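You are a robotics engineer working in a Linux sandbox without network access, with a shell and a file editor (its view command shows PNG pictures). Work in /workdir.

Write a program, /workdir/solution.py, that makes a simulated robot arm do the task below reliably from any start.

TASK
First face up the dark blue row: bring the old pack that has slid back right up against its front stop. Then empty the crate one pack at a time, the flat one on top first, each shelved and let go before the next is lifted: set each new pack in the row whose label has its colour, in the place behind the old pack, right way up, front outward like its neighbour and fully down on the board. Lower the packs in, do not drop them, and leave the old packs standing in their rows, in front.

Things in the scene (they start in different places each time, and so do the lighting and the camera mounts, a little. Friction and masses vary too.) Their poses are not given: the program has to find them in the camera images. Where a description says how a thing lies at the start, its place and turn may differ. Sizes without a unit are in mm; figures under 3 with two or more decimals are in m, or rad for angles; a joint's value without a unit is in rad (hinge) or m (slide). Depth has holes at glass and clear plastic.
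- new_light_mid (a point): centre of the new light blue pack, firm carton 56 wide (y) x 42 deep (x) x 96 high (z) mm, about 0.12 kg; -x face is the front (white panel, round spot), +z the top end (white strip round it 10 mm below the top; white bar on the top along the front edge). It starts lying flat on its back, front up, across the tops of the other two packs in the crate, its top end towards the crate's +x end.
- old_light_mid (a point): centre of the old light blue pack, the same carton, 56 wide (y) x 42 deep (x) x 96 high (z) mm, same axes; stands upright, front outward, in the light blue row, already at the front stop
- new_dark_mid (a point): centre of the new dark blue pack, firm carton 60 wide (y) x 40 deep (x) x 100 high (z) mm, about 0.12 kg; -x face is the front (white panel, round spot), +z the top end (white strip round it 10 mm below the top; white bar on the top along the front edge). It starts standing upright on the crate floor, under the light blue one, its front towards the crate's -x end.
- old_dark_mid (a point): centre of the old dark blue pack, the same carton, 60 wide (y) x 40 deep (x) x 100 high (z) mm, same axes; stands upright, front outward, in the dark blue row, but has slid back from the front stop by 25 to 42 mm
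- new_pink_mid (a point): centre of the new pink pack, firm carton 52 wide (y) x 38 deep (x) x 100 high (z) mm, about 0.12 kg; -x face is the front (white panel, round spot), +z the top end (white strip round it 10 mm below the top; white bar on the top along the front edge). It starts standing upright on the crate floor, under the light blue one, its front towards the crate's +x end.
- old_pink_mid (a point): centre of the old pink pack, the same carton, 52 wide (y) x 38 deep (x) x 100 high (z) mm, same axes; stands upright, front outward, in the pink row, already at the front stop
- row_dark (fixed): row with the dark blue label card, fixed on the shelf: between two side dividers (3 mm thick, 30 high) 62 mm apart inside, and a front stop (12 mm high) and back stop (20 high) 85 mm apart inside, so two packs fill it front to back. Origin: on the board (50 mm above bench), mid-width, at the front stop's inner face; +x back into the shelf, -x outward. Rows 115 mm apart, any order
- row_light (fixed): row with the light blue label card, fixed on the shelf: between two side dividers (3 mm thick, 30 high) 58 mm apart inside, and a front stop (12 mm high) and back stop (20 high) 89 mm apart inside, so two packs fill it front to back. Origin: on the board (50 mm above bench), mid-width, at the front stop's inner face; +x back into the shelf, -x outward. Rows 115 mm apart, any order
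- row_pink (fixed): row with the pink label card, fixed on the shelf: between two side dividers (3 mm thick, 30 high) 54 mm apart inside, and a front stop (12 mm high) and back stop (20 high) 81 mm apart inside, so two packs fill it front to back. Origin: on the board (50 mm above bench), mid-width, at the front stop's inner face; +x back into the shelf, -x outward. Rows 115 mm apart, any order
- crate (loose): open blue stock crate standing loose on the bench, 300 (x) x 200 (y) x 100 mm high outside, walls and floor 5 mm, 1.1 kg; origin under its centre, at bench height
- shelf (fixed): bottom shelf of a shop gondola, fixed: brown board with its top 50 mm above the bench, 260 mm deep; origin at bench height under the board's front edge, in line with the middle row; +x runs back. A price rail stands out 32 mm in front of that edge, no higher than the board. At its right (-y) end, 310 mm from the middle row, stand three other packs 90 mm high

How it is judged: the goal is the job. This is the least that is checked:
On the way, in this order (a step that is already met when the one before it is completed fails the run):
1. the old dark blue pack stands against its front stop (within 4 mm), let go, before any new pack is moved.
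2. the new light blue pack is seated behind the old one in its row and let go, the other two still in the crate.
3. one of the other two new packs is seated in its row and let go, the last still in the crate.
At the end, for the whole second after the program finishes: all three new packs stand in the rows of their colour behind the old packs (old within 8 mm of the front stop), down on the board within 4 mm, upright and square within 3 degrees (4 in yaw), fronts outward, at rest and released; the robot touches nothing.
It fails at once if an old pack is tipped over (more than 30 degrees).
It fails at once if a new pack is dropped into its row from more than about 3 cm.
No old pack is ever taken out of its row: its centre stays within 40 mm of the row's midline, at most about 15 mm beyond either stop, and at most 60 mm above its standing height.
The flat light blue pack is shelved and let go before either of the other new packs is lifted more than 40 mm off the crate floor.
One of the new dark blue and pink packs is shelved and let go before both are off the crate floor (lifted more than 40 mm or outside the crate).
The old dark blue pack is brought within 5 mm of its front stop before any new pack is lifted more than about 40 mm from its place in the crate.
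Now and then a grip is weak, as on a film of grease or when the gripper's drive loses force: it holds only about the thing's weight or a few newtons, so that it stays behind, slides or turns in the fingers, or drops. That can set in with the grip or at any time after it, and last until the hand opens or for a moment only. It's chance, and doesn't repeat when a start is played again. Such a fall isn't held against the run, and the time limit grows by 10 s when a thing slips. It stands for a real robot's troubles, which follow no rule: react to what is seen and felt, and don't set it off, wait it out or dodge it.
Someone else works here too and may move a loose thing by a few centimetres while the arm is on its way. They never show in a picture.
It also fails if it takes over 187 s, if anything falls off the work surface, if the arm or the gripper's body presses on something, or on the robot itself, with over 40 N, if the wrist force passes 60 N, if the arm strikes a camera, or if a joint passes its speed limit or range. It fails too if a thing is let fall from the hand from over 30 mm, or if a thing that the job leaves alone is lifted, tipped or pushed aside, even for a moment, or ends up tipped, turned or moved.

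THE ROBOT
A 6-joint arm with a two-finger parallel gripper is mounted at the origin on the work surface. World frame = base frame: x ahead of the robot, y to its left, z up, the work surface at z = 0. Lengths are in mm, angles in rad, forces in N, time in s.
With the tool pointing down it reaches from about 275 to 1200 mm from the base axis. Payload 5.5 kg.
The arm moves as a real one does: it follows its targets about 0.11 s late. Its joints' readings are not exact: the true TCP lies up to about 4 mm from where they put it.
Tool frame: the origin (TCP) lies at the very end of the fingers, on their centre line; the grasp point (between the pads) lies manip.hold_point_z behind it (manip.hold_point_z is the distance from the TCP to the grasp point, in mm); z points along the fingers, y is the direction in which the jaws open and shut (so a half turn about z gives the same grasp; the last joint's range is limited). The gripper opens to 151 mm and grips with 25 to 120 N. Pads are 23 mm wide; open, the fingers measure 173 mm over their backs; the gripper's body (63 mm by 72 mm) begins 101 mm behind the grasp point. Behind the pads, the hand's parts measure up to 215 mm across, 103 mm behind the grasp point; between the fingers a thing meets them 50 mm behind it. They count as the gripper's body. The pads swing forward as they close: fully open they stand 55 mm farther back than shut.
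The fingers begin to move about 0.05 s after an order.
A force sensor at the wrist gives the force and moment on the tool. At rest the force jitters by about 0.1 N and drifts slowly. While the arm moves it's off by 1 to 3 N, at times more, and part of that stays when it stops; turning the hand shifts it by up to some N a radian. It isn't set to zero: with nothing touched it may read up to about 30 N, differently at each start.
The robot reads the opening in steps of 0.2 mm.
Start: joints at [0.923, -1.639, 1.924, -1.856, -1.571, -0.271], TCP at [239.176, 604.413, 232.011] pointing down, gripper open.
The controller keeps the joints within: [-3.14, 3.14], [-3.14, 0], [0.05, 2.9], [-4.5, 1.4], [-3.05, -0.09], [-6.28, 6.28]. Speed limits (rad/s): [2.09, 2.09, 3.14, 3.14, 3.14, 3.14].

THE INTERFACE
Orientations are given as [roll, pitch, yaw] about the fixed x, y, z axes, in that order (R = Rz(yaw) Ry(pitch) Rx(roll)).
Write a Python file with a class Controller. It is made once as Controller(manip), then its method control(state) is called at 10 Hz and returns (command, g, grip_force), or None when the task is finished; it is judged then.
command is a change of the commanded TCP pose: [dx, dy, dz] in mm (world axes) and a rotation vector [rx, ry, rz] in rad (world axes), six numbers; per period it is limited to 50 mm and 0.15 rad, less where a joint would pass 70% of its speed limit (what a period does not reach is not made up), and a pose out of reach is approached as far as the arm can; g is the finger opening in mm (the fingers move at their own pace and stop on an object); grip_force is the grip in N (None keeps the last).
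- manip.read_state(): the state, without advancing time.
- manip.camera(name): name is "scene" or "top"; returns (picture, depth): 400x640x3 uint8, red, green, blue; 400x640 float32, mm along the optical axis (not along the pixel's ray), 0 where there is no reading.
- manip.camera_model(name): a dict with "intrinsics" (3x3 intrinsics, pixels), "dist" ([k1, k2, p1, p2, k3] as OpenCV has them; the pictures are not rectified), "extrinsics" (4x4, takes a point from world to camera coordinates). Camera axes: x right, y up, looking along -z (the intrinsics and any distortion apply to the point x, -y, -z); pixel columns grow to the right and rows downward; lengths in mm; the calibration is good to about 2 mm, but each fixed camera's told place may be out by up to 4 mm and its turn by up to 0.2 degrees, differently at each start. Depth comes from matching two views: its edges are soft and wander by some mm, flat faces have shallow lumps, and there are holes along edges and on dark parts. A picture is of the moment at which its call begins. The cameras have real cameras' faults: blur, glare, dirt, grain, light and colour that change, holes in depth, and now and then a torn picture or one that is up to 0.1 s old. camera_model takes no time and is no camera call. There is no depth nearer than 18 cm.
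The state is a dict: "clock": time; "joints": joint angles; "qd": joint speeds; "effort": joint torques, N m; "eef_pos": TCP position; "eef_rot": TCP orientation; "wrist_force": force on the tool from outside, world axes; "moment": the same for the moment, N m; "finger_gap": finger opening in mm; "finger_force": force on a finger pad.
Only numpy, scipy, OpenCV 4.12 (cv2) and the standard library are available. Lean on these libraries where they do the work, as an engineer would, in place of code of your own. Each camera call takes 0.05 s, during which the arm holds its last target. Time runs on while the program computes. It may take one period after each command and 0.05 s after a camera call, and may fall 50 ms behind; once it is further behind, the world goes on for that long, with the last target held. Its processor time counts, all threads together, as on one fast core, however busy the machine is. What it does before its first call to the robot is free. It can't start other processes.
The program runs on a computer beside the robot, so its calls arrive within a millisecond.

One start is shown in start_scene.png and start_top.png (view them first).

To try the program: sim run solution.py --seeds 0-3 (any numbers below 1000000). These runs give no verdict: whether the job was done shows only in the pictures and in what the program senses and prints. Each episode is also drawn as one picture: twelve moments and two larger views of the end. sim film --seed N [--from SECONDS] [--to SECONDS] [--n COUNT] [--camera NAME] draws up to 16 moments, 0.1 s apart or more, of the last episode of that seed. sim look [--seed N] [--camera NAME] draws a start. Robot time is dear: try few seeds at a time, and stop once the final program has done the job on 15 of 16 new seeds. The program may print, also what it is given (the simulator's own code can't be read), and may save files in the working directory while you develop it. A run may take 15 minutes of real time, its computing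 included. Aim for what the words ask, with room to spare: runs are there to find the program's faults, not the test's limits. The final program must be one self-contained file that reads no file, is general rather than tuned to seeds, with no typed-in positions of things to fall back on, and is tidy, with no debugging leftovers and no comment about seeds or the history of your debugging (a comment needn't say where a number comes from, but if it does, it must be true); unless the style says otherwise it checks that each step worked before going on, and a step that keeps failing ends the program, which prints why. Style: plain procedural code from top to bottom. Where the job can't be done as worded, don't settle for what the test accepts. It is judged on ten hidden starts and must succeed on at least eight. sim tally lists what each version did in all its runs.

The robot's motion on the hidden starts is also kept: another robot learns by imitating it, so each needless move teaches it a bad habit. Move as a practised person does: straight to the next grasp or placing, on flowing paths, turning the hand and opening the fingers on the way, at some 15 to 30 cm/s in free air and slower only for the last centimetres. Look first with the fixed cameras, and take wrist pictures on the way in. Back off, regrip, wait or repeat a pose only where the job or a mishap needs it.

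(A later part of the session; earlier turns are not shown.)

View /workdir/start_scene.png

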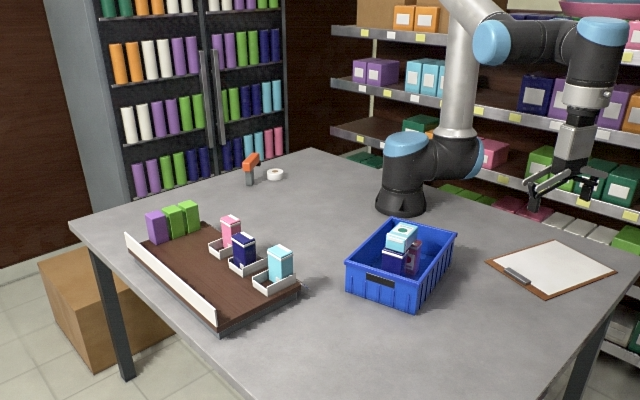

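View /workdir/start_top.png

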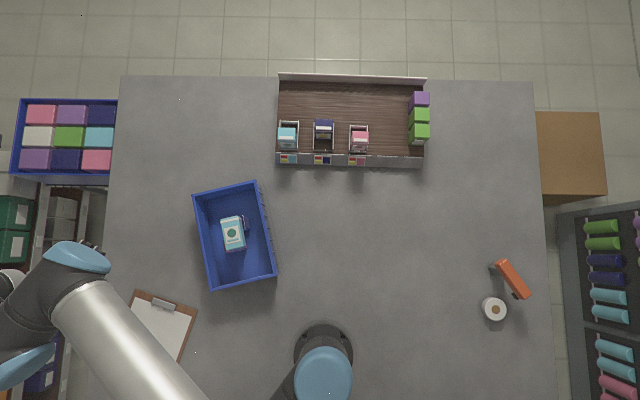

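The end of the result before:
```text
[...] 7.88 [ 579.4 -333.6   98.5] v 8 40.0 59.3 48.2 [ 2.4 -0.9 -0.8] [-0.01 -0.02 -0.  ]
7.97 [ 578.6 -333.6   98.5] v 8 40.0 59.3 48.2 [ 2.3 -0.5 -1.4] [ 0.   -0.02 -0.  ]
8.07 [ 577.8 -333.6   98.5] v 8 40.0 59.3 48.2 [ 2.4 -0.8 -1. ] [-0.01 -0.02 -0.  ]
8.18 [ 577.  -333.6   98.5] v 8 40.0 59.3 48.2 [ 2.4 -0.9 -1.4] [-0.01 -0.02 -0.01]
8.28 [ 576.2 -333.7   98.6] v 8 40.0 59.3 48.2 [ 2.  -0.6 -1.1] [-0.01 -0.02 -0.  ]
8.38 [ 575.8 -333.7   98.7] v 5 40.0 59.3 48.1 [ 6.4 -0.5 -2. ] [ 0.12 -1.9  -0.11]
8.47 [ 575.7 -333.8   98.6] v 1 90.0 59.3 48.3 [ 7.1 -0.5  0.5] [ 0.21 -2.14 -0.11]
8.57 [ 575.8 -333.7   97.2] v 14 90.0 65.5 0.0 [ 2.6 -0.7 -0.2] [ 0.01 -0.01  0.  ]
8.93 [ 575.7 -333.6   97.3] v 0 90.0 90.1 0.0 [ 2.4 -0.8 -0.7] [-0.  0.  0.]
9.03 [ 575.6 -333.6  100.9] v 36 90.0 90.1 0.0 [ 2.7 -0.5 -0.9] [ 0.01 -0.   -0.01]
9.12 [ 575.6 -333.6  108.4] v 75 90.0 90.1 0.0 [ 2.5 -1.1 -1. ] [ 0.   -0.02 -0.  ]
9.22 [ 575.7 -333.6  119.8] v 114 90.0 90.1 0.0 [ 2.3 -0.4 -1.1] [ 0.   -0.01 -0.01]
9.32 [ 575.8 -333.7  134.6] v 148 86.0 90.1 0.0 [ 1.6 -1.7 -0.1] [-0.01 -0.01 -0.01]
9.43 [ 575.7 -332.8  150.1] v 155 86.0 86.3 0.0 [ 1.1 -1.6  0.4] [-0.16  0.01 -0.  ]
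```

```bash
cd /workdir; time sim run dev.py --seeds 0,1,2,4 2>&1 | cut -c1-190
```

```text
seed 0: stopped at 42.05 s: the program stopped with an error, or used up its computing time (42.05 s, 0.1 s of it while the program computed)
  peaks (forces smoothed over 0.04 s; joint_speed as a share of its limit): {'wrist_N': 21.29, 'joint_speed': 0.35}
  printed:
    Traceback (most recent call last):
      File "/workdir/dev.py", line 1072, in control
        pickle.dump((DBG.log, DBG.ims, DBG.notes, {n: s.job.manip.camera_model(n) for n in ('top', 'scene')}, s.job.rows), open(f'data/r{s.id}.pkl', 'wb'))
        ~~~~~~~~~~~^^^^^^^^^^^^^^^^^^^^^^^^^^^^^^^^^^^^^^^^^^^^^^^^^^^^^^^^^^^^^^^^^^^^^^^^^^^^^^^^^^^^^^^^^^^^^^^^^^^^^^^^^^^^^^^^^^^^^^^^^^^^^^^^^^^^^^^^
    OSError: [Errno 27] File too large
    0.0 id 312003
    0.0 scene err [ 5.48 -1.68 -4.17  6.   -1.23 -5.07  5.61 -1.28 -4.69]
    0.0 cpu 0.21
    3.7 in row dark [-0.63 -0.   -0.67] 0.43
    5.3 grip -0.73 44.70
    6.2 touch [-3.97 -6.07] 2.11 59.03
    7.8 pull 33.36 -1.08 5.14 0.46
    8.0 in row dark [-2.38 -0.   -1.41] 0.18
    8.7 find light [0.71 0.47 0.38] [0.71 0.54 0.57 0.67] [0.49 0.46 0.45 0.43]
    8.7 found [354.35 283.65 126.  ] [ 0. -0. -1.] [ 0.99 -0.13  0.  ] 0.71
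    10.7 again light (array([ 0.5, -0.5,  0. ]), array([-0.  ,  0.  , -0.02])) 0.44 0.44
    12.0 grip -1.03 47.22
    14.4 hold light 0.40 0.45 turn deg 7.11
    14.4    shift [ 9.02 -0.75 -1.8 ]
    14.4 >>>> the light pack has shifted in the fingers
    15.1 hold light 0.43 0.46 turn deg -2.00
    15.1    shift [-1.76  0.15 -0.98]
    18.7 contact -1.17 [-1.4   0.49  8.07]
    18.8 in row light [-1.04  0.   -1.91] 0.37
    19.4 find pink [0.16 0.02 0.54] [0.54 0.44 0.44 0.4 ] [0.34 0.29 0.21 0.26]
    19.4 lean 0.04 (array([ 1.26,  5.35, -0.25]), array([ 0.13, -0.03, -0.  ]))
    19.4 found [390.21 289.01  55.  ] [-0.98  0.2   0.  ] [0. 0. 1.] 0.54
    21.2 again pink (array([-2., -1.,  0.]), array([ 0.  ,  0.  , -0.04])) 0.35 0.35
    22.5 grip -0.85 47.12
    26.1 hold pink 0.48 0.48 turn deg -1.96
    26.1    shift [ 6.94 -0.51  0.17]
    29.8 contact 0.22 [-1.34  1.75 11.33]
    29.9 in row pink [-3.7  0.  -2.5] 0.29
    30.5 find dark [0.17 0.27 0.6 ] [0.6  0.39 0.39 0.36] [0.45 0.34 0.3  0.32]
    30.5 lean 0.06 (array([-1.6 ,  1.23,  0.48]), array([ 0.06,  0.03, -0.06]))
    30.5 found [324.87 294.41  55.  ] [ 0.98 -0.22  0.  ] [0. 0. 1.] 0.60
    33.1 again dark (array([-4. , -2.5,  0. ]), array([ 0.  ,  0.  , -0.05])) 0.52 0.52
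    34.4 grip -0.97 48.80
    37.5 hold dark 0.33 0.34 turn deg 1.40
    37.5    shift [ 1.46 -0.12 -1.  ]
    41.1 contact -0.81 [-2.5   2.74 15.1 ]
    41.2 in row dark [-0.6   0.   -0.89] 0.25
    41.6 >>>> all three packs are shelved
seed 1: stopped at 59.64 s: the program stopped with an error, or used up its computing time (59.64 s, 0.19 s of it while the program computed)
  peaks (forces smoothed over 0.04 s; joint_speed as a share of its limit): {'wrist_N': 41.15, 'joint_speed': 0.5}
  printed:
    Traceback (most recent call last):
      File "/workdir/dev.py", line 1072, in control
        pickle.dump((DBG.log, DBG.ims, DBG.notes, {n: s.job.manip.camera_model(n) for n in ('top', 'scene')}, s.job.rows), open(f'data/r{s.id}.pkl', 'wb'))
        ~~~~~~~~~~~^^^^^^^^^^^^^^^^^^^^^^^^^^^^^^^^^^^^^^^^^^^^^^^^^^^^^^^^^^^^^^^^^^^^^^^^^^^^^^^^^^^^^^^^^^^^^^^^^^^^^^^^^^^^^^^^^^^^^^^^^^^^^^^^^^^^^^^^
    OSError: [Errno 27] File too large
    0.0 id 296971
    0.0 scene err [-7.07  1.8   4.05 -6.97  3.42  2.11 -6.07  1.31  4.25]
    0.0 cpu 0.22
    3.5 in row dark [0.39 0.   1.89] 0.54
    5.2 grip -0.73 41.94
    5.6 touch [-10.39 -10.62] 0.23 59.27
    7.0 pull 26.94 -1.32 6.12 4.48
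    7.2 in row dark [-1.55  0.    0.8 ] 0.35
    7.9 find light [0.63 0.36 0.23] [0.63 0.48 0.41 0.55] [0.39 0.39 0.37 0.36]
    7.9 found [536.15 362.9  126.  ] [ 0.  0. -1.] [0.98 0.18 0.  ] 0.63
    9.7 again light (array([ 0.  , -2.25,  0.  ]), array([0.  , 0.  , 0.03])) 0.19 0.19
    11.0 grip -0.79 47.47
    14.2 hold light 0.45 0.45 turn deg -1.33
    14.2    shift [-2.88 -0.2   3.58]
    16.1 contact 28.46 [-1.27  1.08  5.74]
    16.7 caught [ 0.33 -2.75  0.41] [248.32 -59.43   0.  ]
    17.3 contact 28.43 [-1.88  1.36  7.57]
    17.8 caught [-2.91  2.   11.27] [ 4.16 16.01 -0.  ]
    18.4 contact 28.45 [-1.82  1.39  7.38]
    18.9 caught [-2.48  1.34 10.96] [ 1.3  35.68 -0.  ]
    19.5 contact 28.39 [-1.52  1.18  6.42]
    20.1 caught [ 0.26 -2.53  0.89] [  60.35 -117.69    0.  ]
    20.7 contact 28.40 [-1.71  1.38  7.16]
    21.2 caught [-2.39  1.39 10.76] [ 2.12 29.49 -0.  ]
    21.8 contact 28.38 [-1.69  1.29  6.97]
    22.4 caught [ 0.6  -2.56  0.94] [-104.71  -95.52    0.  ]
    23.0 contact 28.39 [-1.86  1.38  7.88]
    23.2 caught [0.79 0.21 2.96] [-17.61 -30.21   0.  ]
    23.8 contact 28.44 [-1.82  1.45  7.8 ]
    23.8 >>>> the pack will not go down into its row
    24.8 hold light 0.48 0.48 turn deg -1.17
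    24.8    shift [-0.86 -0.06  0.53]
    26.5 contact 28.86 [-2.09  1.79  9.31]
    27.2 caught [ 0.18 -3.34  1.09] [ -0.13 209.89   0.  ]
    29.7 contact -0.65 [-5.56  2.75 13.67]
    29.8 in row light [ 1.61 -0.   -0.42] 0.31
    30.5 find pink [-0.11  0.09  0.32  0.02  0.02  0.07  0.14  0.08  0.06] [0.32 0.38 0.37 0.44] [0.18 0.2  0.22 0.28]
    30.5 lean 0.01 (array([-1.24,  0.29,  1.  ]), array([-0.01, -0.01,  0.06]))
    30.5 found [567.56 362.27  55.  ] [-0.97 -0.23  0.  ] [0. 0. 1.] 0.44
    30.5 cpu 0.21
    33.2 again pink (array([-2. , -3.5,  0. ]), array([ 0.,  0., -0.])) 0.39 0.39
    34.5 grip -0.85 47.41
    38.0 hold pink 0.44 0.45 turn deg 0.63
    38.0    shift [-7.81 -0.45 -1.28]
    39.7 contact 28.72 [-1.32  1.38  8.17]
    40.4 caught [ 0.38 -2.01  0.83] [-91.4  -31.27   0.  ]
    41.0 contact 28.84 [-1.47  1.54  9.29]
    41.2 caught [0.34 0.05 4.46] [-47.14  39.35   0.  ]
    41.8 contact 28.84 [-0.77  1.17  7.36]
    42.0 caught [0.25 0.32 3.52] [-46.42   5.05   0.  ]
    42.6 contact 28.82 [-0.44  0.79  5.86]
    43.3 caught [ 0.44 -2.03  0.73] [-137.51  -10.3     0.  ]
    43.9 contact 28.82 [-0.75  1.03  6.62]
    44.1 caught [-0.09  0.16  3.79] [-46.16  39.72   0.  ]
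    44.7 contact 28.83 [-0.52  0.82  5.62]
    45.4 caught [ 0.64 -2.19  0.93] [-210.91   69.7     0.  ]
    47.9 contact -0.95 [0.09 1.41 7.34]
    48.0 in row pink [-0.09  0.   -0.34] 0.31
    48.7 find dark [0.02 0.17 0.59] [0.59 0.45 0.39 0.37] [0.68 0.52 0.49 0.55]
    48.7 lean 0.03 (array([ 0.06, -1.4 ,  0.42]), array([ 0.05, -0.02,  0.02]))
    48.7 found [502.17 372.4   55.  ] [0.99 0.17 0.  ] [0. 0. 1.] 0.59
    51.1 again dark (array([-2.75, -2.25,  0.  ]), array([0., 0., 0.])) 0.67 0.67
    52.3 grip -0.97 48.72
    55.1 hold dark 0.39 0.38 turn deg 0.66
    55.1    shift [ 1.19  0.08 -0.07]
    58.7 contact 0.13 [-2.69  1.08 11.98]
    58.8 in row dark [-0.79 -0.   -0.16] 0.38
    59.2 >>>> all three packs are shelved
seed 2: ran (42.18 s, 0.18 s of it while the program computed)
  peaks (forces smoothed over 0.04 s; joint_speed as a share of its limit): {'wrist_N': 18.88, 'joint_speed': 0.45}
  printed:
    0.0 id 306647
    0.0 scene err [ 4.74 -5.78  5.37  4.94 -5.5   4.03  2.64 -4.21  3.38]
    0.0 cpu 0.21
    3.8 in row dark [-0.91  0.   -0.17] 0.51
    5.5 grip -0.73 45.33
    6.4 touch [-4.85 -6.99] 2.14 59.03
    8.0 pull 35.21 -1.65 4.37 0.24
    8.2 in row dark [-1.63 -0.   -0.42] 0.22
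    8.9 find light [0.8  0.57 0.44] [0.8  0.66 0.62 0.76] [0.44 0.41 0.37 0.33]
    8.9 found [513.88 254.46 126.  ] [ 0.  0. -1.] [1.   0.07 0.  ] 0.80
    10.8 again light (array([-2. , -5.5,  0. ]), array([0.  , 0.  , 0.01])) 0.24 0.24
    12.0 grip -1.03 47.43
    14.9 hold light 0.39 0.39 turn deg 0.92
    14.9    shift [ 7.28 -0.48 -5.46]
    18.6 contact -1.13 [-0.98  0.7   6.41]
    18.7 in row light [-1.38 -0.   -1.19] 0.34
    19.3 find pink [-0.03  0.07  0.47] [0.47 0.54 0.48 0.57] [0.35 0.3  0.31 0.38]
    19.3 lean 0.04 (array([2.67, 1.67, 1.04]), array([ 0.05, -0.08,  0.02]))
    19.3 found [543.16 266.48  55.  ] [-0.98 -0.18  0.  ] [0. 0. 1.] 0.57
    21.6 again pink (array([-1.75, -4.  ,  0.  ]), array([0.  , 0.  , 0.01])) 0.47 0.47
    22.9 grip -0.85 47.54
    26.4 hold pink 0.48 0.49 turn deg -0.72
    26.4    shift [10.12 -0.77  1.86]
    29.8 contact 2.16 [-1.   0.7  8.4]
    29.9 in row pink [ 0.23 -0.    0.02] 0.37
    30.6 find dark [0.16 0.16 0.61] [0.61 0.44 0.42 0.41] [0.61 0.44 0.42 0.49]
    30.6 found [481.06 254.46  55.  ] [0.99 0.1  0.  ] [0. 0. 1.] 0.61
    32.3 again dark (array([-1.75, -5.25,  0.  ]), array([0.  , 0.  , 0.02])) 0.63 0.63
    33.5 grip -0.97 48.96
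    36.3 hold dark 0.41 0.41 turn deg 0.28
    36.3    shift [ 1.98 -0.13 -0.37]
    39.9 contact -0.03 [-0.82  0.8   7.31]
    40.0 in row dark [-0.54  0.    0.15] 0.23
    40.4 >>>> all three packs are shelved
seed 4: stopped at 47.75 s: the program stopped with an error, or used up its computing time (47.75 s, 0.6 s of it while the program computed)
  peaks (forces smoothed over 0.04 s; joint_speed as a share of its limit): {'wrist_N': 24.61, 'joint_speed': 0.49}
  printed:
    Traceback (most recent call last):
      File "/workdir/dev.py", line 1072, in control
        pickle.dump((DBG.log, DBG.ims, DBG.notes, {n: s.job.manip.camera_model(n) for n in ('top', 'scene')}, s.job.rows), open(f'data/r{s.id}.pkl', 'wb'))
        ~~~~~~~~~~~^^^^^^^^^^^^^^^^^^^^^^^^^^^^^^^^^^^^^^^^^^^^^^^^^^^^^^^^^^^^^^^^^^^^^^^^^^^^^^^^^^^^^^^^^^^^^^^^^^^^^^^^^^^^^^^^^^^^^^^^^^^^^^^^^^^^^^^^
    OSError: [Errno 27] File too large
    0.0 id 297617
    0.0 scene err [-2.94  0.84  1.87 -1.14  0.87  0.01 -3.7   3.01 -0.43]
    0.0 cpu 0.24
    3.2 in row dark [-1.58  0.    0.13] 0.37
    4.9 grip -0.73 47.00
    6.1 touch [-3.16 -1.03] 2.13 59.27
    7.8 pull 39.88 -1.69 3.96 0.05
    8.0 in row dark [-2.01  0.   -1.55] 0.29
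    8.7 find light [0.69 0.45 0.31] [0.69 0.52 0.48 0.63] [0.36 0.33 0.32 0.31]
    8.7 found [398.65 261.87 126.  ] [ 0.  0. -1.] [0.98 0.17 0.  ] 0.69
    10.0 again light (array([-5.75, -1.  ,  0.  ]), array([0.  , 0.  , 0.05])) 0.14 0.14
    11.2 grip -0.79 47.89
    13.9 hold light 0.44 0.45 turn deg -0.31
    13.9    shift [-4.09  0.29  3.78]
    17.6 contact -0.01 [-1.05  0.43  7.04]
    17.7 in row light [-2.66  0.   -2.39] 0.22
    18.3 find pink [-0.17 -0.07  0.29 -0.09 -0.09  0.06  0.14  0.2   0.21] [0.3  0.35 0.32 0.42] [0.13 0.13 0.19 0.19]
    18.3 lean 0.15 (array([ 3.96,  9.24, -0.05]), array([ 0.2 , -0.12, -0.01]))
    18.3 found [439.56 280.72  54.95] [-0.95 -0.27 -0.17] [-0.12 -0.2   0.97] 0.78
    18.3 cpu 0.18
    20.5 again pink (array([-19.75, -14.75,   0.  ]), array([-0.  ,  0.  , -0.18])) 0.13 0.14
    20.5 >>>> the pink pack has been moved
    22.4 grip -19.97 0.46
    22.8 >>>> shelving pink: the fingers have not closed on the pack's sides
    24.1 find pink [-0.15  0.07  0.05  0.06  0.14  0.23 -0.05 -0.02  0.09] [0.23 0.11 0.14 0.14] [0.05 0.04 0.03 0.02]
    24.1 lean 0.06 (array([ 3.2 , -1.16,  2.86]), array([ 0.02,  0.12, -0.  ]))
    24.1 cpu 0.22
    24.7 find pink [-0.16  0.    0.1   0.05  0.12  0.24  0.13  0.25  0.13] [0.24 0.12 0.14 0.14 0.25 0.27 0.26 0.25] [0.04 0.02 0.03 0.04 0.04 0.01 0.06 0.09]
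    24.7 lean 0.02 (array([-1.98, -0.18, -1.98]), array([-0.01,  0.09,  0.  ]))
    24.7 cpu 0.26
    27.0 find pink [-0.16 -0.09  0.42] [0.42 0.48 0.43 0.53] [0.22 0.22 0.35 0.33]
    27.0 lean 0.03 (array([-0.82, -0.09,  0.01]), array([ 0.02, -0.03,  0.03]))
    27.0 found [441.63 259.42  55.  ] [-0.83 -0.56  0.  ] [0. 0. 1.] 0.53
    27.0 cpu 0.16
    28.9 again pink (array([-4.75,  0.25,  0.  ]), array([0.  , 0.  , 0.05])) 0.36 0.36
    30.1 grip -0.85 48.12
    33.2 hold pink 0.41 0.43 turn deg -0.74
    33.2    shift [-5.75  0.46  1.47]
    36.8 contact 1.28 [-0.02  0.68  5.57]
    36.9 in row pink [-3.73  0.   -1.23] 0.24
    37.5 find dark [0.04 0.1  0.56] [0.57 0.4  0.38 0.36] [0.59 0.43 0.44 0.5 ]
    37.5 lean 0.04 (array([-1.22, -0.79,  2.26]), array([ 0.  , -0.02,  0.09]))
    37.5 found [367.06 259.71  55.  ] [0.88 0.47 0.  ] [0. 0. 1.] 0.57
    39.4 again dark (array([-5.5, -2. ,  0. ]), array([0.  , 0.  , 0.11])) 0.72 0.72
    40.6 grip -0.97 49.01
    43.1 hold dark 0.42 0.42 turn deg -0.30
    43.1    shift [-2.35  0.16 -1.12]
    46.8 contact -0.84 [-6.62  0.44 17.79]
    46.9 in row dark [-1.71  0.   -1.1 ] 0.21
    47.4 >>>> all three packs are shelved
seed 0 drawn, picture: /workdir/pics/film_14_0.png
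seed 1 drawn, picture: /workdir/pics/film_14_1.png
seed 2 drawn, picture: /workdir/pics/film_14_2.png
seed 4 drawn, picture: /workdir/pics/film_14_4.png
4 run

real	0m54.995s
user	0m0.020s
sys	0m0.020s
```

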